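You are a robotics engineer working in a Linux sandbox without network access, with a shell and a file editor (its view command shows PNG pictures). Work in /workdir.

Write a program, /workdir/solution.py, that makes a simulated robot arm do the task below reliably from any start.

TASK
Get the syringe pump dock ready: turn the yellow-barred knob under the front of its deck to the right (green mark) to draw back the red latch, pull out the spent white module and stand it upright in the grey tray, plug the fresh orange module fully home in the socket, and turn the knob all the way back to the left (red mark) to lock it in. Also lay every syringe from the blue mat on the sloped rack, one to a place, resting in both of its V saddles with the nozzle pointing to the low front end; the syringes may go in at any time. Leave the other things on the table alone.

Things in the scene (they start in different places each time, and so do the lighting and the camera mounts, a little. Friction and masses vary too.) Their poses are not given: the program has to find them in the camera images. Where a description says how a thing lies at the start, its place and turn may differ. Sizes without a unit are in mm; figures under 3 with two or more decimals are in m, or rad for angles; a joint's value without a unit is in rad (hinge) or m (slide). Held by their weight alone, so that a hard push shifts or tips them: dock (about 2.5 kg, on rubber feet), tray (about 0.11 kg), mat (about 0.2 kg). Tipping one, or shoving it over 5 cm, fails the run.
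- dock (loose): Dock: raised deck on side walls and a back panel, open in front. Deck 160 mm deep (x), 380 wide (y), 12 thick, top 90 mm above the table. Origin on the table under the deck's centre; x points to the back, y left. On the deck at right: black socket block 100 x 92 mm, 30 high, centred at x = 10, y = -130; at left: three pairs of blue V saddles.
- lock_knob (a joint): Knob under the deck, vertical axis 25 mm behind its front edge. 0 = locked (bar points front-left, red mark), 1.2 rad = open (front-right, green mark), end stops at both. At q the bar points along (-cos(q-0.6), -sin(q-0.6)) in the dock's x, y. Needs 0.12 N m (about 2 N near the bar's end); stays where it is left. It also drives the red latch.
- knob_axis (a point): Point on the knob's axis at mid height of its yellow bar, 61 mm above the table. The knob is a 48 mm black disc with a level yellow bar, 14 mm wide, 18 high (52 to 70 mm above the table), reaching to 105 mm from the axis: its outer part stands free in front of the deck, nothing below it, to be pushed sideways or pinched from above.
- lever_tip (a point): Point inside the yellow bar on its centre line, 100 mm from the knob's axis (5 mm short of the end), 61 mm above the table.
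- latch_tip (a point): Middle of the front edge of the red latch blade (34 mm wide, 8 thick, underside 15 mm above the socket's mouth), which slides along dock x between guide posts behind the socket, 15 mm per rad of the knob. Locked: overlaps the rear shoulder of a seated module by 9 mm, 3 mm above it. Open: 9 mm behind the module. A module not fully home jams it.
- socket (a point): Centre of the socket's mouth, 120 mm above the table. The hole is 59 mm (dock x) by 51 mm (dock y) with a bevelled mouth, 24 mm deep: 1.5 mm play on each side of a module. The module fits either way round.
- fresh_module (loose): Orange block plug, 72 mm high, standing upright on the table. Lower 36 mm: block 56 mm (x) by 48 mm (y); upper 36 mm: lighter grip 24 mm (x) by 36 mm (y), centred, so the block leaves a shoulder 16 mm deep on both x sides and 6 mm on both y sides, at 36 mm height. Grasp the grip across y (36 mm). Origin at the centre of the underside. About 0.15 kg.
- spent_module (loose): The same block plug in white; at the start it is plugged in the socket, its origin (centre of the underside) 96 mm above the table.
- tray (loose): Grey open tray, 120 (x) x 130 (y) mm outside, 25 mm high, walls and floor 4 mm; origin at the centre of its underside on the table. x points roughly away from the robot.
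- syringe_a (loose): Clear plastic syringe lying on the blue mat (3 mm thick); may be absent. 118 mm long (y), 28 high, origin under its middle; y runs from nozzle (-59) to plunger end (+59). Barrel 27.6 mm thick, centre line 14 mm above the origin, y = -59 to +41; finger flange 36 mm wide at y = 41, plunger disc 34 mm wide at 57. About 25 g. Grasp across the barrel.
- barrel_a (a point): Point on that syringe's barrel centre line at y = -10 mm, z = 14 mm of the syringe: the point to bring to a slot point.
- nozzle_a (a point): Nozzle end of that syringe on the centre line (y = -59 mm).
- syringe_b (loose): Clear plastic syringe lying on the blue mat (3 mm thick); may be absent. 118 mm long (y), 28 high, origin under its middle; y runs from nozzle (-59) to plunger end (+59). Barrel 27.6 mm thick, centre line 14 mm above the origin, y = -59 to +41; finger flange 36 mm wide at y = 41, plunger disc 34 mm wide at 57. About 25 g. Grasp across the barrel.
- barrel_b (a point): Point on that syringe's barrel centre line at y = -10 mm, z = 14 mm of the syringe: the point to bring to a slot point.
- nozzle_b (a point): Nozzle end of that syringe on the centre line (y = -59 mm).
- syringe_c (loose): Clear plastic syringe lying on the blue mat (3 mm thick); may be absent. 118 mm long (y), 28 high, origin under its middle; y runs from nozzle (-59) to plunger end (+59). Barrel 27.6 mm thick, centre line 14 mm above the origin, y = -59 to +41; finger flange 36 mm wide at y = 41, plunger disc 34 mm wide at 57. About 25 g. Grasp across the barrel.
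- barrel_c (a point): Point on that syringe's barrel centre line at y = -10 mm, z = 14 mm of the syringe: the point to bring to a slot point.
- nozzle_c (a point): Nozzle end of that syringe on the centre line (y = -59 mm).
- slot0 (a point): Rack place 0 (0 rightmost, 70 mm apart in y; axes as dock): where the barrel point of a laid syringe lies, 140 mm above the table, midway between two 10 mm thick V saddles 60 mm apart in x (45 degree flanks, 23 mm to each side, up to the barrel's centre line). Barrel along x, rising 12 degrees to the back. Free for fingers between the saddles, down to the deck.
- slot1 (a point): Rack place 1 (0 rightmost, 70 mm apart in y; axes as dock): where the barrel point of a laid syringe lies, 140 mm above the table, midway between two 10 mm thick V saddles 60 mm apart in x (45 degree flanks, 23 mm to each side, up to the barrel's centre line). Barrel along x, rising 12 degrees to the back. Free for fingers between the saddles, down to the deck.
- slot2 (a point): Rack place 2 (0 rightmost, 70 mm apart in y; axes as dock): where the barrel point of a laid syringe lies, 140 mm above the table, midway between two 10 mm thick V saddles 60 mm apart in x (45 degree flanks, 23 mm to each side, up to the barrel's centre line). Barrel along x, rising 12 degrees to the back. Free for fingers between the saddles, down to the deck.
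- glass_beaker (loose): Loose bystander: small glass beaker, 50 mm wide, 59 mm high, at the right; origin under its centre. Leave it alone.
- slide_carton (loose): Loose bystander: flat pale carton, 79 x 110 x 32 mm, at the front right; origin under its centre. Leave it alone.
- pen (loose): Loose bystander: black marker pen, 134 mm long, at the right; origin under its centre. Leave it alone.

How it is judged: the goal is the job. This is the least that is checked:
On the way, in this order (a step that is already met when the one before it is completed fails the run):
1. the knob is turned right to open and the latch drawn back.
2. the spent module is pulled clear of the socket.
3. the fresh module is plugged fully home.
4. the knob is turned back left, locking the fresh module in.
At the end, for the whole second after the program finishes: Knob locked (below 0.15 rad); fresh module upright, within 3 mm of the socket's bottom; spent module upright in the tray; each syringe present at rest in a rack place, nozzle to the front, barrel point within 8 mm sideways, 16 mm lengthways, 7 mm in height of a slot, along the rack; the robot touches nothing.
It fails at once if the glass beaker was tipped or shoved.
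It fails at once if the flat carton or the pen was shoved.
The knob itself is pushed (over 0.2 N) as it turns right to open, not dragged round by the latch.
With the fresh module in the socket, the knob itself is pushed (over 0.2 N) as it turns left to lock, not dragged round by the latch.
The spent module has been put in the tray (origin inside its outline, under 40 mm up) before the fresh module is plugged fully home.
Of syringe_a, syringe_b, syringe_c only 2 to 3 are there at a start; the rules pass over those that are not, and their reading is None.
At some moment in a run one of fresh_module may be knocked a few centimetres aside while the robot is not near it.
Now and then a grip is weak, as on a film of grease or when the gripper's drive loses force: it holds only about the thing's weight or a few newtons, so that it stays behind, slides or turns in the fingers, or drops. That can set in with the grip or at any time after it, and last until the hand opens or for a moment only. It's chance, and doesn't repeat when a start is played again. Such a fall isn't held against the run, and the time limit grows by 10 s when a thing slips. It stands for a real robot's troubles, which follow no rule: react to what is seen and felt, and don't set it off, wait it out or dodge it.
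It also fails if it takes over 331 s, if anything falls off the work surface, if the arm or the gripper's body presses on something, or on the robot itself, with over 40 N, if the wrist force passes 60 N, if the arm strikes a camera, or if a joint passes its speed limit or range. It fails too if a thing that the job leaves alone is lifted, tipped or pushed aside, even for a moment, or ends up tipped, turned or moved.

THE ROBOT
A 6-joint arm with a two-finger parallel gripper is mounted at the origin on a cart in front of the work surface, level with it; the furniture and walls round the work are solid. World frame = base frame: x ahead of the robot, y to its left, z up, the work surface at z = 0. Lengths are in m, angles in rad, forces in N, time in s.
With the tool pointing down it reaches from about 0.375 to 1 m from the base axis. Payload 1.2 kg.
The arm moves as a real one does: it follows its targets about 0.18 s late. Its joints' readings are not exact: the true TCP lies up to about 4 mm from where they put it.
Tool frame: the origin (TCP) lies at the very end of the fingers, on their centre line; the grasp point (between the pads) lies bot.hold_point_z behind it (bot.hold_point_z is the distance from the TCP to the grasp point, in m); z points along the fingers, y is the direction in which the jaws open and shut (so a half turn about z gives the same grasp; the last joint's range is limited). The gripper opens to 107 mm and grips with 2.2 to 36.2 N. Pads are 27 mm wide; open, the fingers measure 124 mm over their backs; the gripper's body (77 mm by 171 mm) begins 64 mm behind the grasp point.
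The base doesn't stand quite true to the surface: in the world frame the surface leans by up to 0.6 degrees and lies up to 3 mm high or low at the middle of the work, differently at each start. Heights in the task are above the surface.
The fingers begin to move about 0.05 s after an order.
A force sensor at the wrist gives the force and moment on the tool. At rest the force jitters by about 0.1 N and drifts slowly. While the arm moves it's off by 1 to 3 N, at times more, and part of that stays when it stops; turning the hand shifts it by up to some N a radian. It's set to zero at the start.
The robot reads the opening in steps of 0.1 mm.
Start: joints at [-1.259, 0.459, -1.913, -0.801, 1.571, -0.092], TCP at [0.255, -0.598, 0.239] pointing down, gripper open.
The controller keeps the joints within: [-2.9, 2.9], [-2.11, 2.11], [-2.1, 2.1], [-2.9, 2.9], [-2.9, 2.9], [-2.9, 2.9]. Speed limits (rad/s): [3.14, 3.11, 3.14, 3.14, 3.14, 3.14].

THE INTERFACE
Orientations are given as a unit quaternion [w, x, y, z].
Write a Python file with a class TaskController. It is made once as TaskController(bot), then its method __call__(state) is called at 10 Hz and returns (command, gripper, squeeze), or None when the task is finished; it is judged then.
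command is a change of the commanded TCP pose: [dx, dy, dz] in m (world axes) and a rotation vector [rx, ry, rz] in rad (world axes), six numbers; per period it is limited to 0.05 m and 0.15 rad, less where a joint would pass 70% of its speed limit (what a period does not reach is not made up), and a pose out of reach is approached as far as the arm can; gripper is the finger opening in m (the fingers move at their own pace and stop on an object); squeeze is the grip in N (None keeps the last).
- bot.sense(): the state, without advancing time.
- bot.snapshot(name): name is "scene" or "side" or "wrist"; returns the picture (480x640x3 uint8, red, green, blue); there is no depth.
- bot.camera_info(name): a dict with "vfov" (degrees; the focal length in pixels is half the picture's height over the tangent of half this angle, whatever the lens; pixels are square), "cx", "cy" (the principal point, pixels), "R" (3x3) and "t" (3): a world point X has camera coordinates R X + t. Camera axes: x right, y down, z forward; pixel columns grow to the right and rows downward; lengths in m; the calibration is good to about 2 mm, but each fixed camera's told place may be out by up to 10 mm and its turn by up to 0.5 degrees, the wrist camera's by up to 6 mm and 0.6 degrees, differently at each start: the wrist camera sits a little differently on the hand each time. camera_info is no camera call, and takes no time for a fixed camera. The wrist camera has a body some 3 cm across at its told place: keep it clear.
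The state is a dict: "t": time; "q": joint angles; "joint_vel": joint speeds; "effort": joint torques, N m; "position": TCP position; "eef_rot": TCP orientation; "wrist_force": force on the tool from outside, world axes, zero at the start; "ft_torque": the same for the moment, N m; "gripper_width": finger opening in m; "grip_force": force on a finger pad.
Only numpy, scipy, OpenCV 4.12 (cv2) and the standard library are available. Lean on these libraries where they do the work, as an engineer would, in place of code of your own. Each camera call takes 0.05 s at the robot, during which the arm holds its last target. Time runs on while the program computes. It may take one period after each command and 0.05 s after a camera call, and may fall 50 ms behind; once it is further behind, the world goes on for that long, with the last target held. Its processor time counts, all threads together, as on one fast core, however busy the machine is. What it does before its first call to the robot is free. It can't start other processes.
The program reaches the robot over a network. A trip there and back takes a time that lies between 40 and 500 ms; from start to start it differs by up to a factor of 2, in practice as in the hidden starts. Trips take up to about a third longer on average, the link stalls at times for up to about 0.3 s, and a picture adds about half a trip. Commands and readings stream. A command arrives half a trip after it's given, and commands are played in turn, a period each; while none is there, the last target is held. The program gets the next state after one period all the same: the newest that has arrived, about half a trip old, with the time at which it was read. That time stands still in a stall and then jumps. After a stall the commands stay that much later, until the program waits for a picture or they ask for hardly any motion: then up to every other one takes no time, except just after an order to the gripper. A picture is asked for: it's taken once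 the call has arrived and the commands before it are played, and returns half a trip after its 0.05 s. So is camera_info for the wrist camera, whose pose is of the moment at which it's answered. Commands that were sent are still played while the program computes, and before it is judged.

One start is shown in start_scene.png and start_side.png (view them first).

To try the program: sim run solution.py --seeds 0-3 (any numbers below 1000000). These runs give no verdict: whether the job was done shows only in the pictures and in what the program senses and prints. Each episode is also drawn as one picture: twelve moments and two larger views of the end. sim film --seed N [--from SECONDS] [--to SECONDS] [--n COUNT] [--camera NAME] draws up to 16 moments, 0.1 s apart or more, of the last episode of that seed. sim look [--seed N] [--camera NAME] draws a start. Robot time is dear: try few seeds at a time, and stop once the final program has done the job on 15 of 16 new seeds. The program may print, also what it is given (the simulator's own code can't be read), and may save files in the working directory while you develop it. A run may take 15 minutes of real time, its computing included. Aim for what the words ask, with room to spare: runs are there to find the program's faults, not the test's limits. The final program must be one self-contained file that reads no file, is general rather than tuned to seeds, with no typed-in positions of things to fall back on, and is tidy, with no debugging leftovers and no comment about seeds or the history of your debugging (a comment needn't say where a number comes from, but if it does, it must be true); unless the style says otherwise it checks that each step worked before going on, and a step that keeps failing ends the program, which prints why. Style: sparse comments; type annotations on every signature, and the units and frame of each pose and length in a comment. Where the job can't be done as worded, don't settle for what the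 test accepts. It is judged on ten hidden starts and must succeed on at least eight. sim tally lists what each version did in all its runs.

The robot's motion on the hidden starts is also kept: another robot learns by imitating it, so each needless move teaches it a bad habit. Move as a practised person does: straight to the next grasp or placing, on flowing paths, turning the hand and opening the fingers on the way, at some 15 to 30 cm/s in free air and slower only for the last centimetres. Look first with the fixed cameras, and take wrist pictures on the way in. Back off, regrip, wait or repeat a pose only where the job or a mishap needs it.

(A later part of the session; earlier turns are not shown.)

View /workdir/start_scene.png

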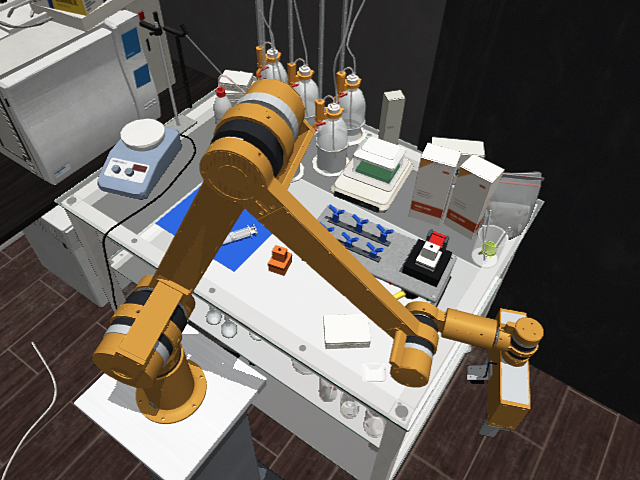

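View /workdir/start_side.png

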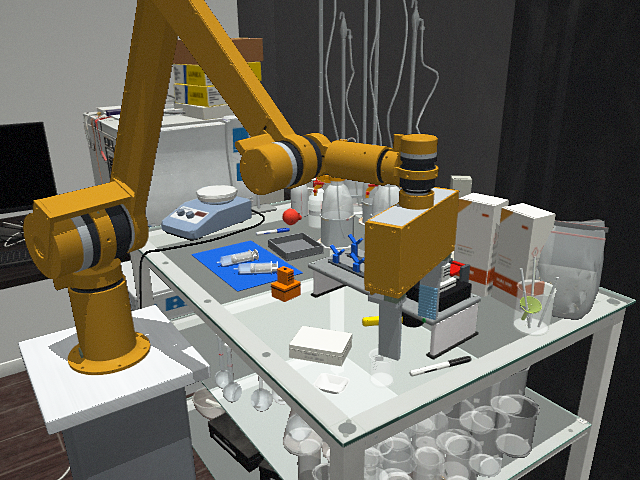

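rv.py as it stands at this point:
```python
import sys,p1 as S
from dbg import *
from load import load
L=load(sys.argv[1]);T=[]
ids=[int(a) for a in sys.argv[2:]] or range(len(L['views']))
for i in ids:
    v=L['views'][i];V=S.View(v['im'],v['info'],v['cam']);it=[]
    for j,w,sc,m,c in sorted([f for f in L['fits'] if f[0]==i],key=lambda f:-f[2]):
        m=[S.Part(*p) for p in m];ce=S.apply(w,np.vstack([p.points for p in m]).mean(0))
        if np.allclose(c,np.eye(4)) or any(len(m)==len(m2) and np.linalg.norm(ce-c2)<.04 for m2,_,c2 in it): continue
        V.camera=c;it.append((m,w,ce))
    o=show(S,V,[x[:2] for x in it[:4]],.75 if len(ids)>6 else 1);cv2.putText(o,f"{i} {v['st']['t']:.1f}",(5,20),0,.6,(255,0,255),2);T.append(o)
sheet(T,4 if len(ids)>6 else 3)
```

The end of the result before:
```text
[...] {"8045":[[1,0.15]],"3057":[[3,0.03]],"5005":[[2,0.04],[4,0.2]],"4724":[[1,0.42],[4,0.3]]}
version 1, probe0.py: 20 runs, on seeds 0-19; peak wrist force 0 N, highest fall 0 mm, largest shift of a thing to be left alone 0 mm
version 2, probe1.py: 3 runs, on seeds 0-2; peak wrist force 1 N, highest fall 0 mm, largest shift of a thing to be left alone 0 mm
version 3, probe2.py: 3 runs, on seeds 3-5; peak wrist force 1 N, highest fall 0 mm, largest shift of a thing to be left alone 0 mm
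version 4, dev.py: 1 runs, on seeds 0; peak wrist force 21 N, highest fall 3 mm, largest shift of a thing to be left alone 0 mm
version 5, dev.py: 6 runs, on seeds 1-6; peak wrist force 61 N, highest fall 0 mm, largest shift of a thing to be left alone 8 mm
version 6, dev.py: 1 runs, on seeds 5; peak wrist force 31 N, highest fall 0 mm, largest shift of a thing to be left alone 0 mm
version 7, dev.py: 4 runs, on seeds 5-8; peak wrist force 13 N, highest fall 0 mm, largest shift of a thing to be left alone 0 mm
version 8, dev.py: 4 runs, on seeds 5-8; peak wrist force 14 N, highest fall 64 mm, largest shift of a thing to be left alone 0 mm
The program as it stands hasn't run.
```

```bash
cd /workdir && grep -v -E "drawn|update_dock|read_knob|survey" o | cut -c1-220; ls pics | head -50; python3 rv.py 8045; cp pics/t.png pics/a.png; python3 rv.py 5005; cp pics/t.png pics/b.png;python3 rv.py 4724; cp pics/t.png pics/c.png
```

View /workdir/start_scene.png

View /workdir/start_side.png

```text
seed 5: ran (68.48 s, 22.49 s of it while the program computed)
  peaks (forces smoothed over 0.04 s; joint_speed as a share of its limit): {'wrist_N': 5.37, 'joint_speed': 0.48}
  printed:
    d/q_8045.pk
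    11.3 sight spent module[ 557.1 -255.    92.9] [ 0.002  0.004 -0.133] [0.99]
    13.2 grasp [ 0.5607 -0.2556  0.14   -0.1338  0.4461  0.0025] w=0.036 skew=0.0 o=0.054 tray []
    15.1 FORCED DROP
    15.4 WEAK 0.0 tick 23
    15.7 weak over 0.0 tick 26
    Trouble with the spent module: it slipped out of the fingers
    26.8 search spent module[516.7  73.4 111.2] [ 1.576 -0.011 -0.125] [0.39, 0.35, 0.33, 0.33, 0.29, 0.43, 0.35, 0.37]
    Trouble with the spent module: it is not where it was
    43.2 search spent module[572.6  38.4 122.5] [ 1.434  0.589 -0.217] [0.27, 0.23, 0.31, 0.17, 0.31, 0.4, 0.34, 0.29]
    Trouble with the spent module: there is no room to grasp it
    46.9 search spent module[652.6 -45.7  46.6] [1.447 0.7   2.6  ] [0.6, 0.28, 0.37, 0.43, 0.36, 0.27, 0.41, 0.27]
    Trouble with the spent module: there is no room to grasp it
    63.1 search spent module[ 552.1 -238.5   83.7] [-0.052  0.066  1.465] [0.49, 0.38, 0.34, 0.21, 0.34, 0.18, 0.36, 0.24]
    Trouble with the spent module: it is not where it was
    Stopped: the spent module could not be put in its place
seed 6: ran (38.04 s, 3.2 s of it while the program computed)
  peaks (forces smoothed over 0.04 s; joint_speed as a share of its limit): {'wrist_N': 10.06, 'joint_speed': 0.46}
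  printed:
    d/q_5005.pk
    11.4 sight spent module[ 623.2 -301.2   96.9] [-0.003  0.014 -0.039] [0.97]
    13.4 grasp [ 0.6273 -0.3013  0.144  -0.038   0.4356 -0.0031] w=0.036 skew=0.0 o=0.054 tray []
    17.5 in_hand [-0.6  0.   0.5] [0.    0.009 0.   ] [0.71, 0.61]
    20.0 put [0.1 0.8 1.5] [-0.     0.     0.001] [0.91, 0.59]
    23.2 sight fresh module[453.6  -1.2   4.4] [ 0.002 -0.001  1.181] [0.98, 0.48]
    25.2 grasp [0.4544 0.0005 0.0491 1.181  0.251  0.0022] w=0.036 skew=0.0 o=0.054 dock []
    26.4 FORCED DROP
    26.7 WEAK 0.0 tick 16
    27.0 weak over 0.0 tick 19
    Trouble with the fresh module: it slipped out of the fingers
    31.3 search fresh module[ 523.4 -157.3    2.3] [-0.005  0.005  0.308] [0.59, 0.3, 0.34, 0.25, 0.29, 0.18, 0.18, 0.27]
    Trouble with the fresh module: there is no room to grasp it
    33.2 search fresh module[ 524.9 -159.5    2.8] [0.001 0.015 0.311] [0.44, 0.25, 0.32, 0.29, 0.44, 0.22, 0.26, 0.22]
    Trouble with the fresh module: there is no room to grasp it
    34.7 search fresh module[ 524.4 -159.6    2.5] [0.002 0.016 0.311] [0.44, 0.28, 0.33, 0.07, 0.44, 0.24, 0.26, 0.31]
    Trouble with the fresh module: there is no room to grasp it
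    36.2 search fresh module[ 524.5 -159.5    2.6] [-0.001 -0.016 -2.83 ] [0.43, 0.26, 0.32, 0.08, 0.43, 0.27, 0.24, 0.27]
    Trouble with the fresh module: there is no room to grasp it
    Stopped: the fresh module could not be put in its place
seed 7: ran (83.61 s, 10.99 s of it while the program computed)
  peaks (forces smoothed over 0.04 s; joint_speed as a share of its limit): {'wrist_N': 12.91, 'joint_speed': 0.55}
  printed:
    d/q_4724.pk
    10.9 sight spent module[ 555.3 -281.7   95.4] [ 0.005  0.001 -0.08 ] [0.99]
    12.9 grasp [ 0.5589 -0.2822  0.1426 -0.0829  0.4486  0.0056] w=0.036 skew=0.0 o=0.054 tray []
    15.8 FORCED DROP
    16.1 WEAK 0.0 tick 33
    Trouble with the spent module: it slipped out of the fingers
    16.9 weak over 0.0 tick 37
    18.7 search spent module[613.9 255.    5.1] [-0.005  0.013  0.246] [0.24, 0.57, 0.32, 0.39, 0.4, 0.23, 0.31, 0.37]
    22.3 sight fresh module[378.6 -64.4   1.1] [ 0.005 -0.004  0.679] [1.0, 0.41]
    24.2 grasp [ 0.3801 -0.0634  0.0458  0.6782  0.2542  0.0052] w=0.036 skew=0.0 o=0.054 dock []
    26.8 in_hand [1.4 0.  0. ] [ 0.    -0.003  0.   ] [0.94, 0.94]
    29.2 put [ 0.  -0.2  0.7] [ 0.     0.001 -0.   ] []
    30.9 plug_in [ 0.  -0.2 -0.6] [0.007 0.002 0.003] [0.71]
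    37.0 sight syringe[409.5 174.    4.5] [0.    0.    2.916] [0.34, 0.34, 0.27, 0.18, 0.26, 0.32, 0.77, 0.73]
    39.1 grasp [ 0.411   0.1809  0.0105 -1.7964  0.      0.    ] w=0.0274 skew=0 o=0.045 dock []
    42.1 in_hand [0. 0. 0.] [0. 0. 0.] [0.91, 0.49]
    44.6 put [ 0.2 -0.2 -1. ] [-0.     0.001 -0.   ] []
    48.1 sight syringe[423.2 322.3   4.8] [-0.     0.    -1.862] [0.57, 0.35]
    50.0 grasp [ 0.4165  0.3243  0.0108 -0.291  -0.0003  0.0004] w=0.0274 skew=0 o=0.045 dock []
    52.1 FORCED DROP
    52.3 WEAK 0.0 tick 24
    Trouble with the syringe: it slipped out of the fingers
    53.0 weak over 0.0 tick 29
    56.9 search syringe[515.8 -95.7 148.9] [-0.766 -0.    -2.313] [0.45, 0.42, 0.35, 0.46, 0.22, 0.16, 0.22, 0.23]
    Trouble with the syringe: there is no room to grasp it
    59.4 search syringe[588.9 -68.6  90.4] [ 0.     0.    -0.125] [0.46, 0.4, 0.38, 0.36, 0.26, 0.26, 0.37, 0.42]
    Trouble with the syringe: it is not where it was
    68.1 search syringe[525.6 -41.5 130.7] [-0.635  0.    -0.556] [0.49, 0.51, 0.44, 0.33, 0.63, 0.55, 0.26, 0.25]
    Trouble with the syringe: it is not where it was
    78.8 search syringe[477.4  -5.3 151.5] [-0.43   0.    -2.995] [0.51, 0.42, 0.35, 0.26, 0.27, 0.3, 0.54, 0.62]
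    Trouble with the syringe: it is not where it was
    Stopped: the syringe could not be put in its place
seed 8: ran (70.36 s, 1.88 s of it while the program computed)
  peaks (forces smoothed over 0.04 s; joint_speed as a share of its limit): {'wrist_N': 13.51, 'joint_speed': 0.48}
  printed:
    d/q_3057.pk
    11.5 sight spent module[ 621.4 -229.4   95.1] [-0.005  0.014  0.088] [0.97]
    13.4 grasp [ 0.6256 -0.2288  0.1422  0.0902  0.4357 -0.0053] w=0.036 skew=0.0 o=0.054 tray []
    17.2 in_hand [0.1 0.  0.5] [ 0.    -0.003  0.   ] [0.78, 0.78]
    20.1 put [ 0.1  0.7 -0.1] [0.    0.    0.001] [0.99, 0.92]
    23.5 sight fresh module[451.5 -65.8   1.2] [ 0.006 -0.     2.274] [0.98, 0.47]
    25.5 grasp [ 0.453  -0.0671  0.0459 -0.8663  0.2499 -0.0062] w=0.036 skew=0.0 o=0.054 dock []
    28.4 in_hand [-0.2  0.  -0.4] [-0.    -0.005  0.   ] [0.78, 0.77]
    30.9 put [0.1 0.1 1.1] [-0.    -0.001 -0.   ] []
    32.6 plug_in [ 0.1 -0.2 -0.7] [0.007 0.005 0.004] [0.71]
    38.8 sight syringe[426.6 173.1   3.6] [ 0.    -0.001  2.02 ] [0.62, 0.29, 0.88, 0.32]
    40.9 grasp [ 0.4329  0.1761  0.0096  0.4491 -0.0003  0.0006] w=0.0274 skew=0 o=0.045 dock []
    42.2 FORCED DROP
    42.5 WEAK 0.0 tick 17
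    42.8 weak over 0.0 tick 20
    Trouble with the syringe: it slipped out of the fingers
    46.0 search syringe[505.4 240.4   3.1] [-0.     0.     1.122] [0.55, 0.31, 0.38, 0.76]
    49.2 sight syringe[507.6 242.2   3.1] [-0.001  0.     1.115] [0.52, 0.24]
    51.3 grasp [ 0.5139  0.2392  0.0091  2.6855 -0.0008  0.0003] w=0.0274 skew=0 o=0.045 dock []
    54.9 in_hand [0. 0. 0.] [0. 0. 0.] [0.91, 0.5]
    56.8 put [0.1 0.3 1.3] [-0.     0.001 -0.001] []
    59.8 sight syringe[400.2 292.1   3.8] [0.002 0.001 0.273] [0.8, 0.38]
    61.9 grasp [0.4021 0.2854 0.0098 1.8435 0.0024 0.0006] w=0.0274 skew=0 o=0.045 dock []
    64.8 in_hand [0. 0. 0.] [0. 0. 0.] [0.95, 0.47]
    66.7 put [0.2 0.4 1.2] [-0.     0.001 -0.001] []
    68.8 inspect (True, [(np.False_, [-0.0, 71.0, 140.0]), (np.False_, [-1.0, -0.0, 138.0])]) [0.26, 0.17, 0.4, 0.39, 0.27, 0.19, 0.52, 0.32]
    Done: the dock is ready
4 run
all_scene.png
all_side.png
all_wrist.png
film_11_0.png
film_11_1.png
film_11_2.png
film_12_3.png
film_14_4.png
film_14_5.png
film_27_0.png
film_33_1.png
film_33_2.png
film_33_3.png
film_33_4.png
film_33_5.png
film_33_6.png
film_34_5.png
film_38_6.png
film_38_7.png
film_38_8.png
film_42_5.png
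film_42_6.png
film_42_7.png
film_42_8.png
look_1.png
part_0_5.png
part_1_3.png
part_2_4.png
part_3_5.png
t.png
t2.png
w0.png
w1.png
w2.png
```

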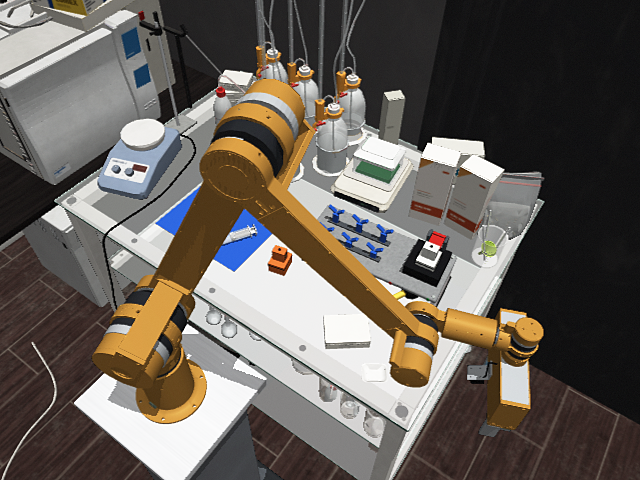

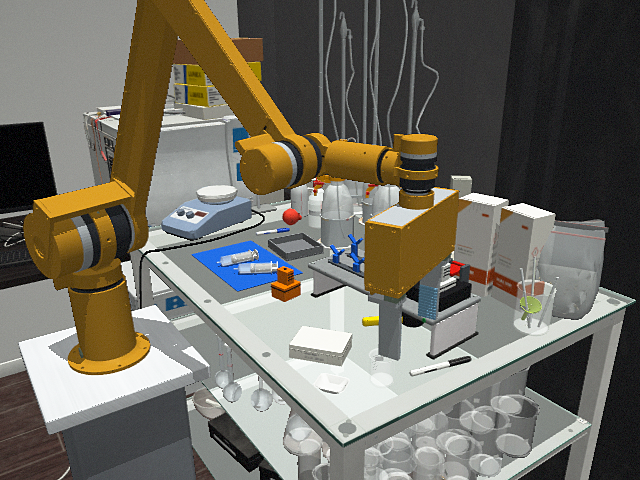

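View /workdir/pics/a.png

View /workdir/pics/b.png

View /workdir/pics/c.png

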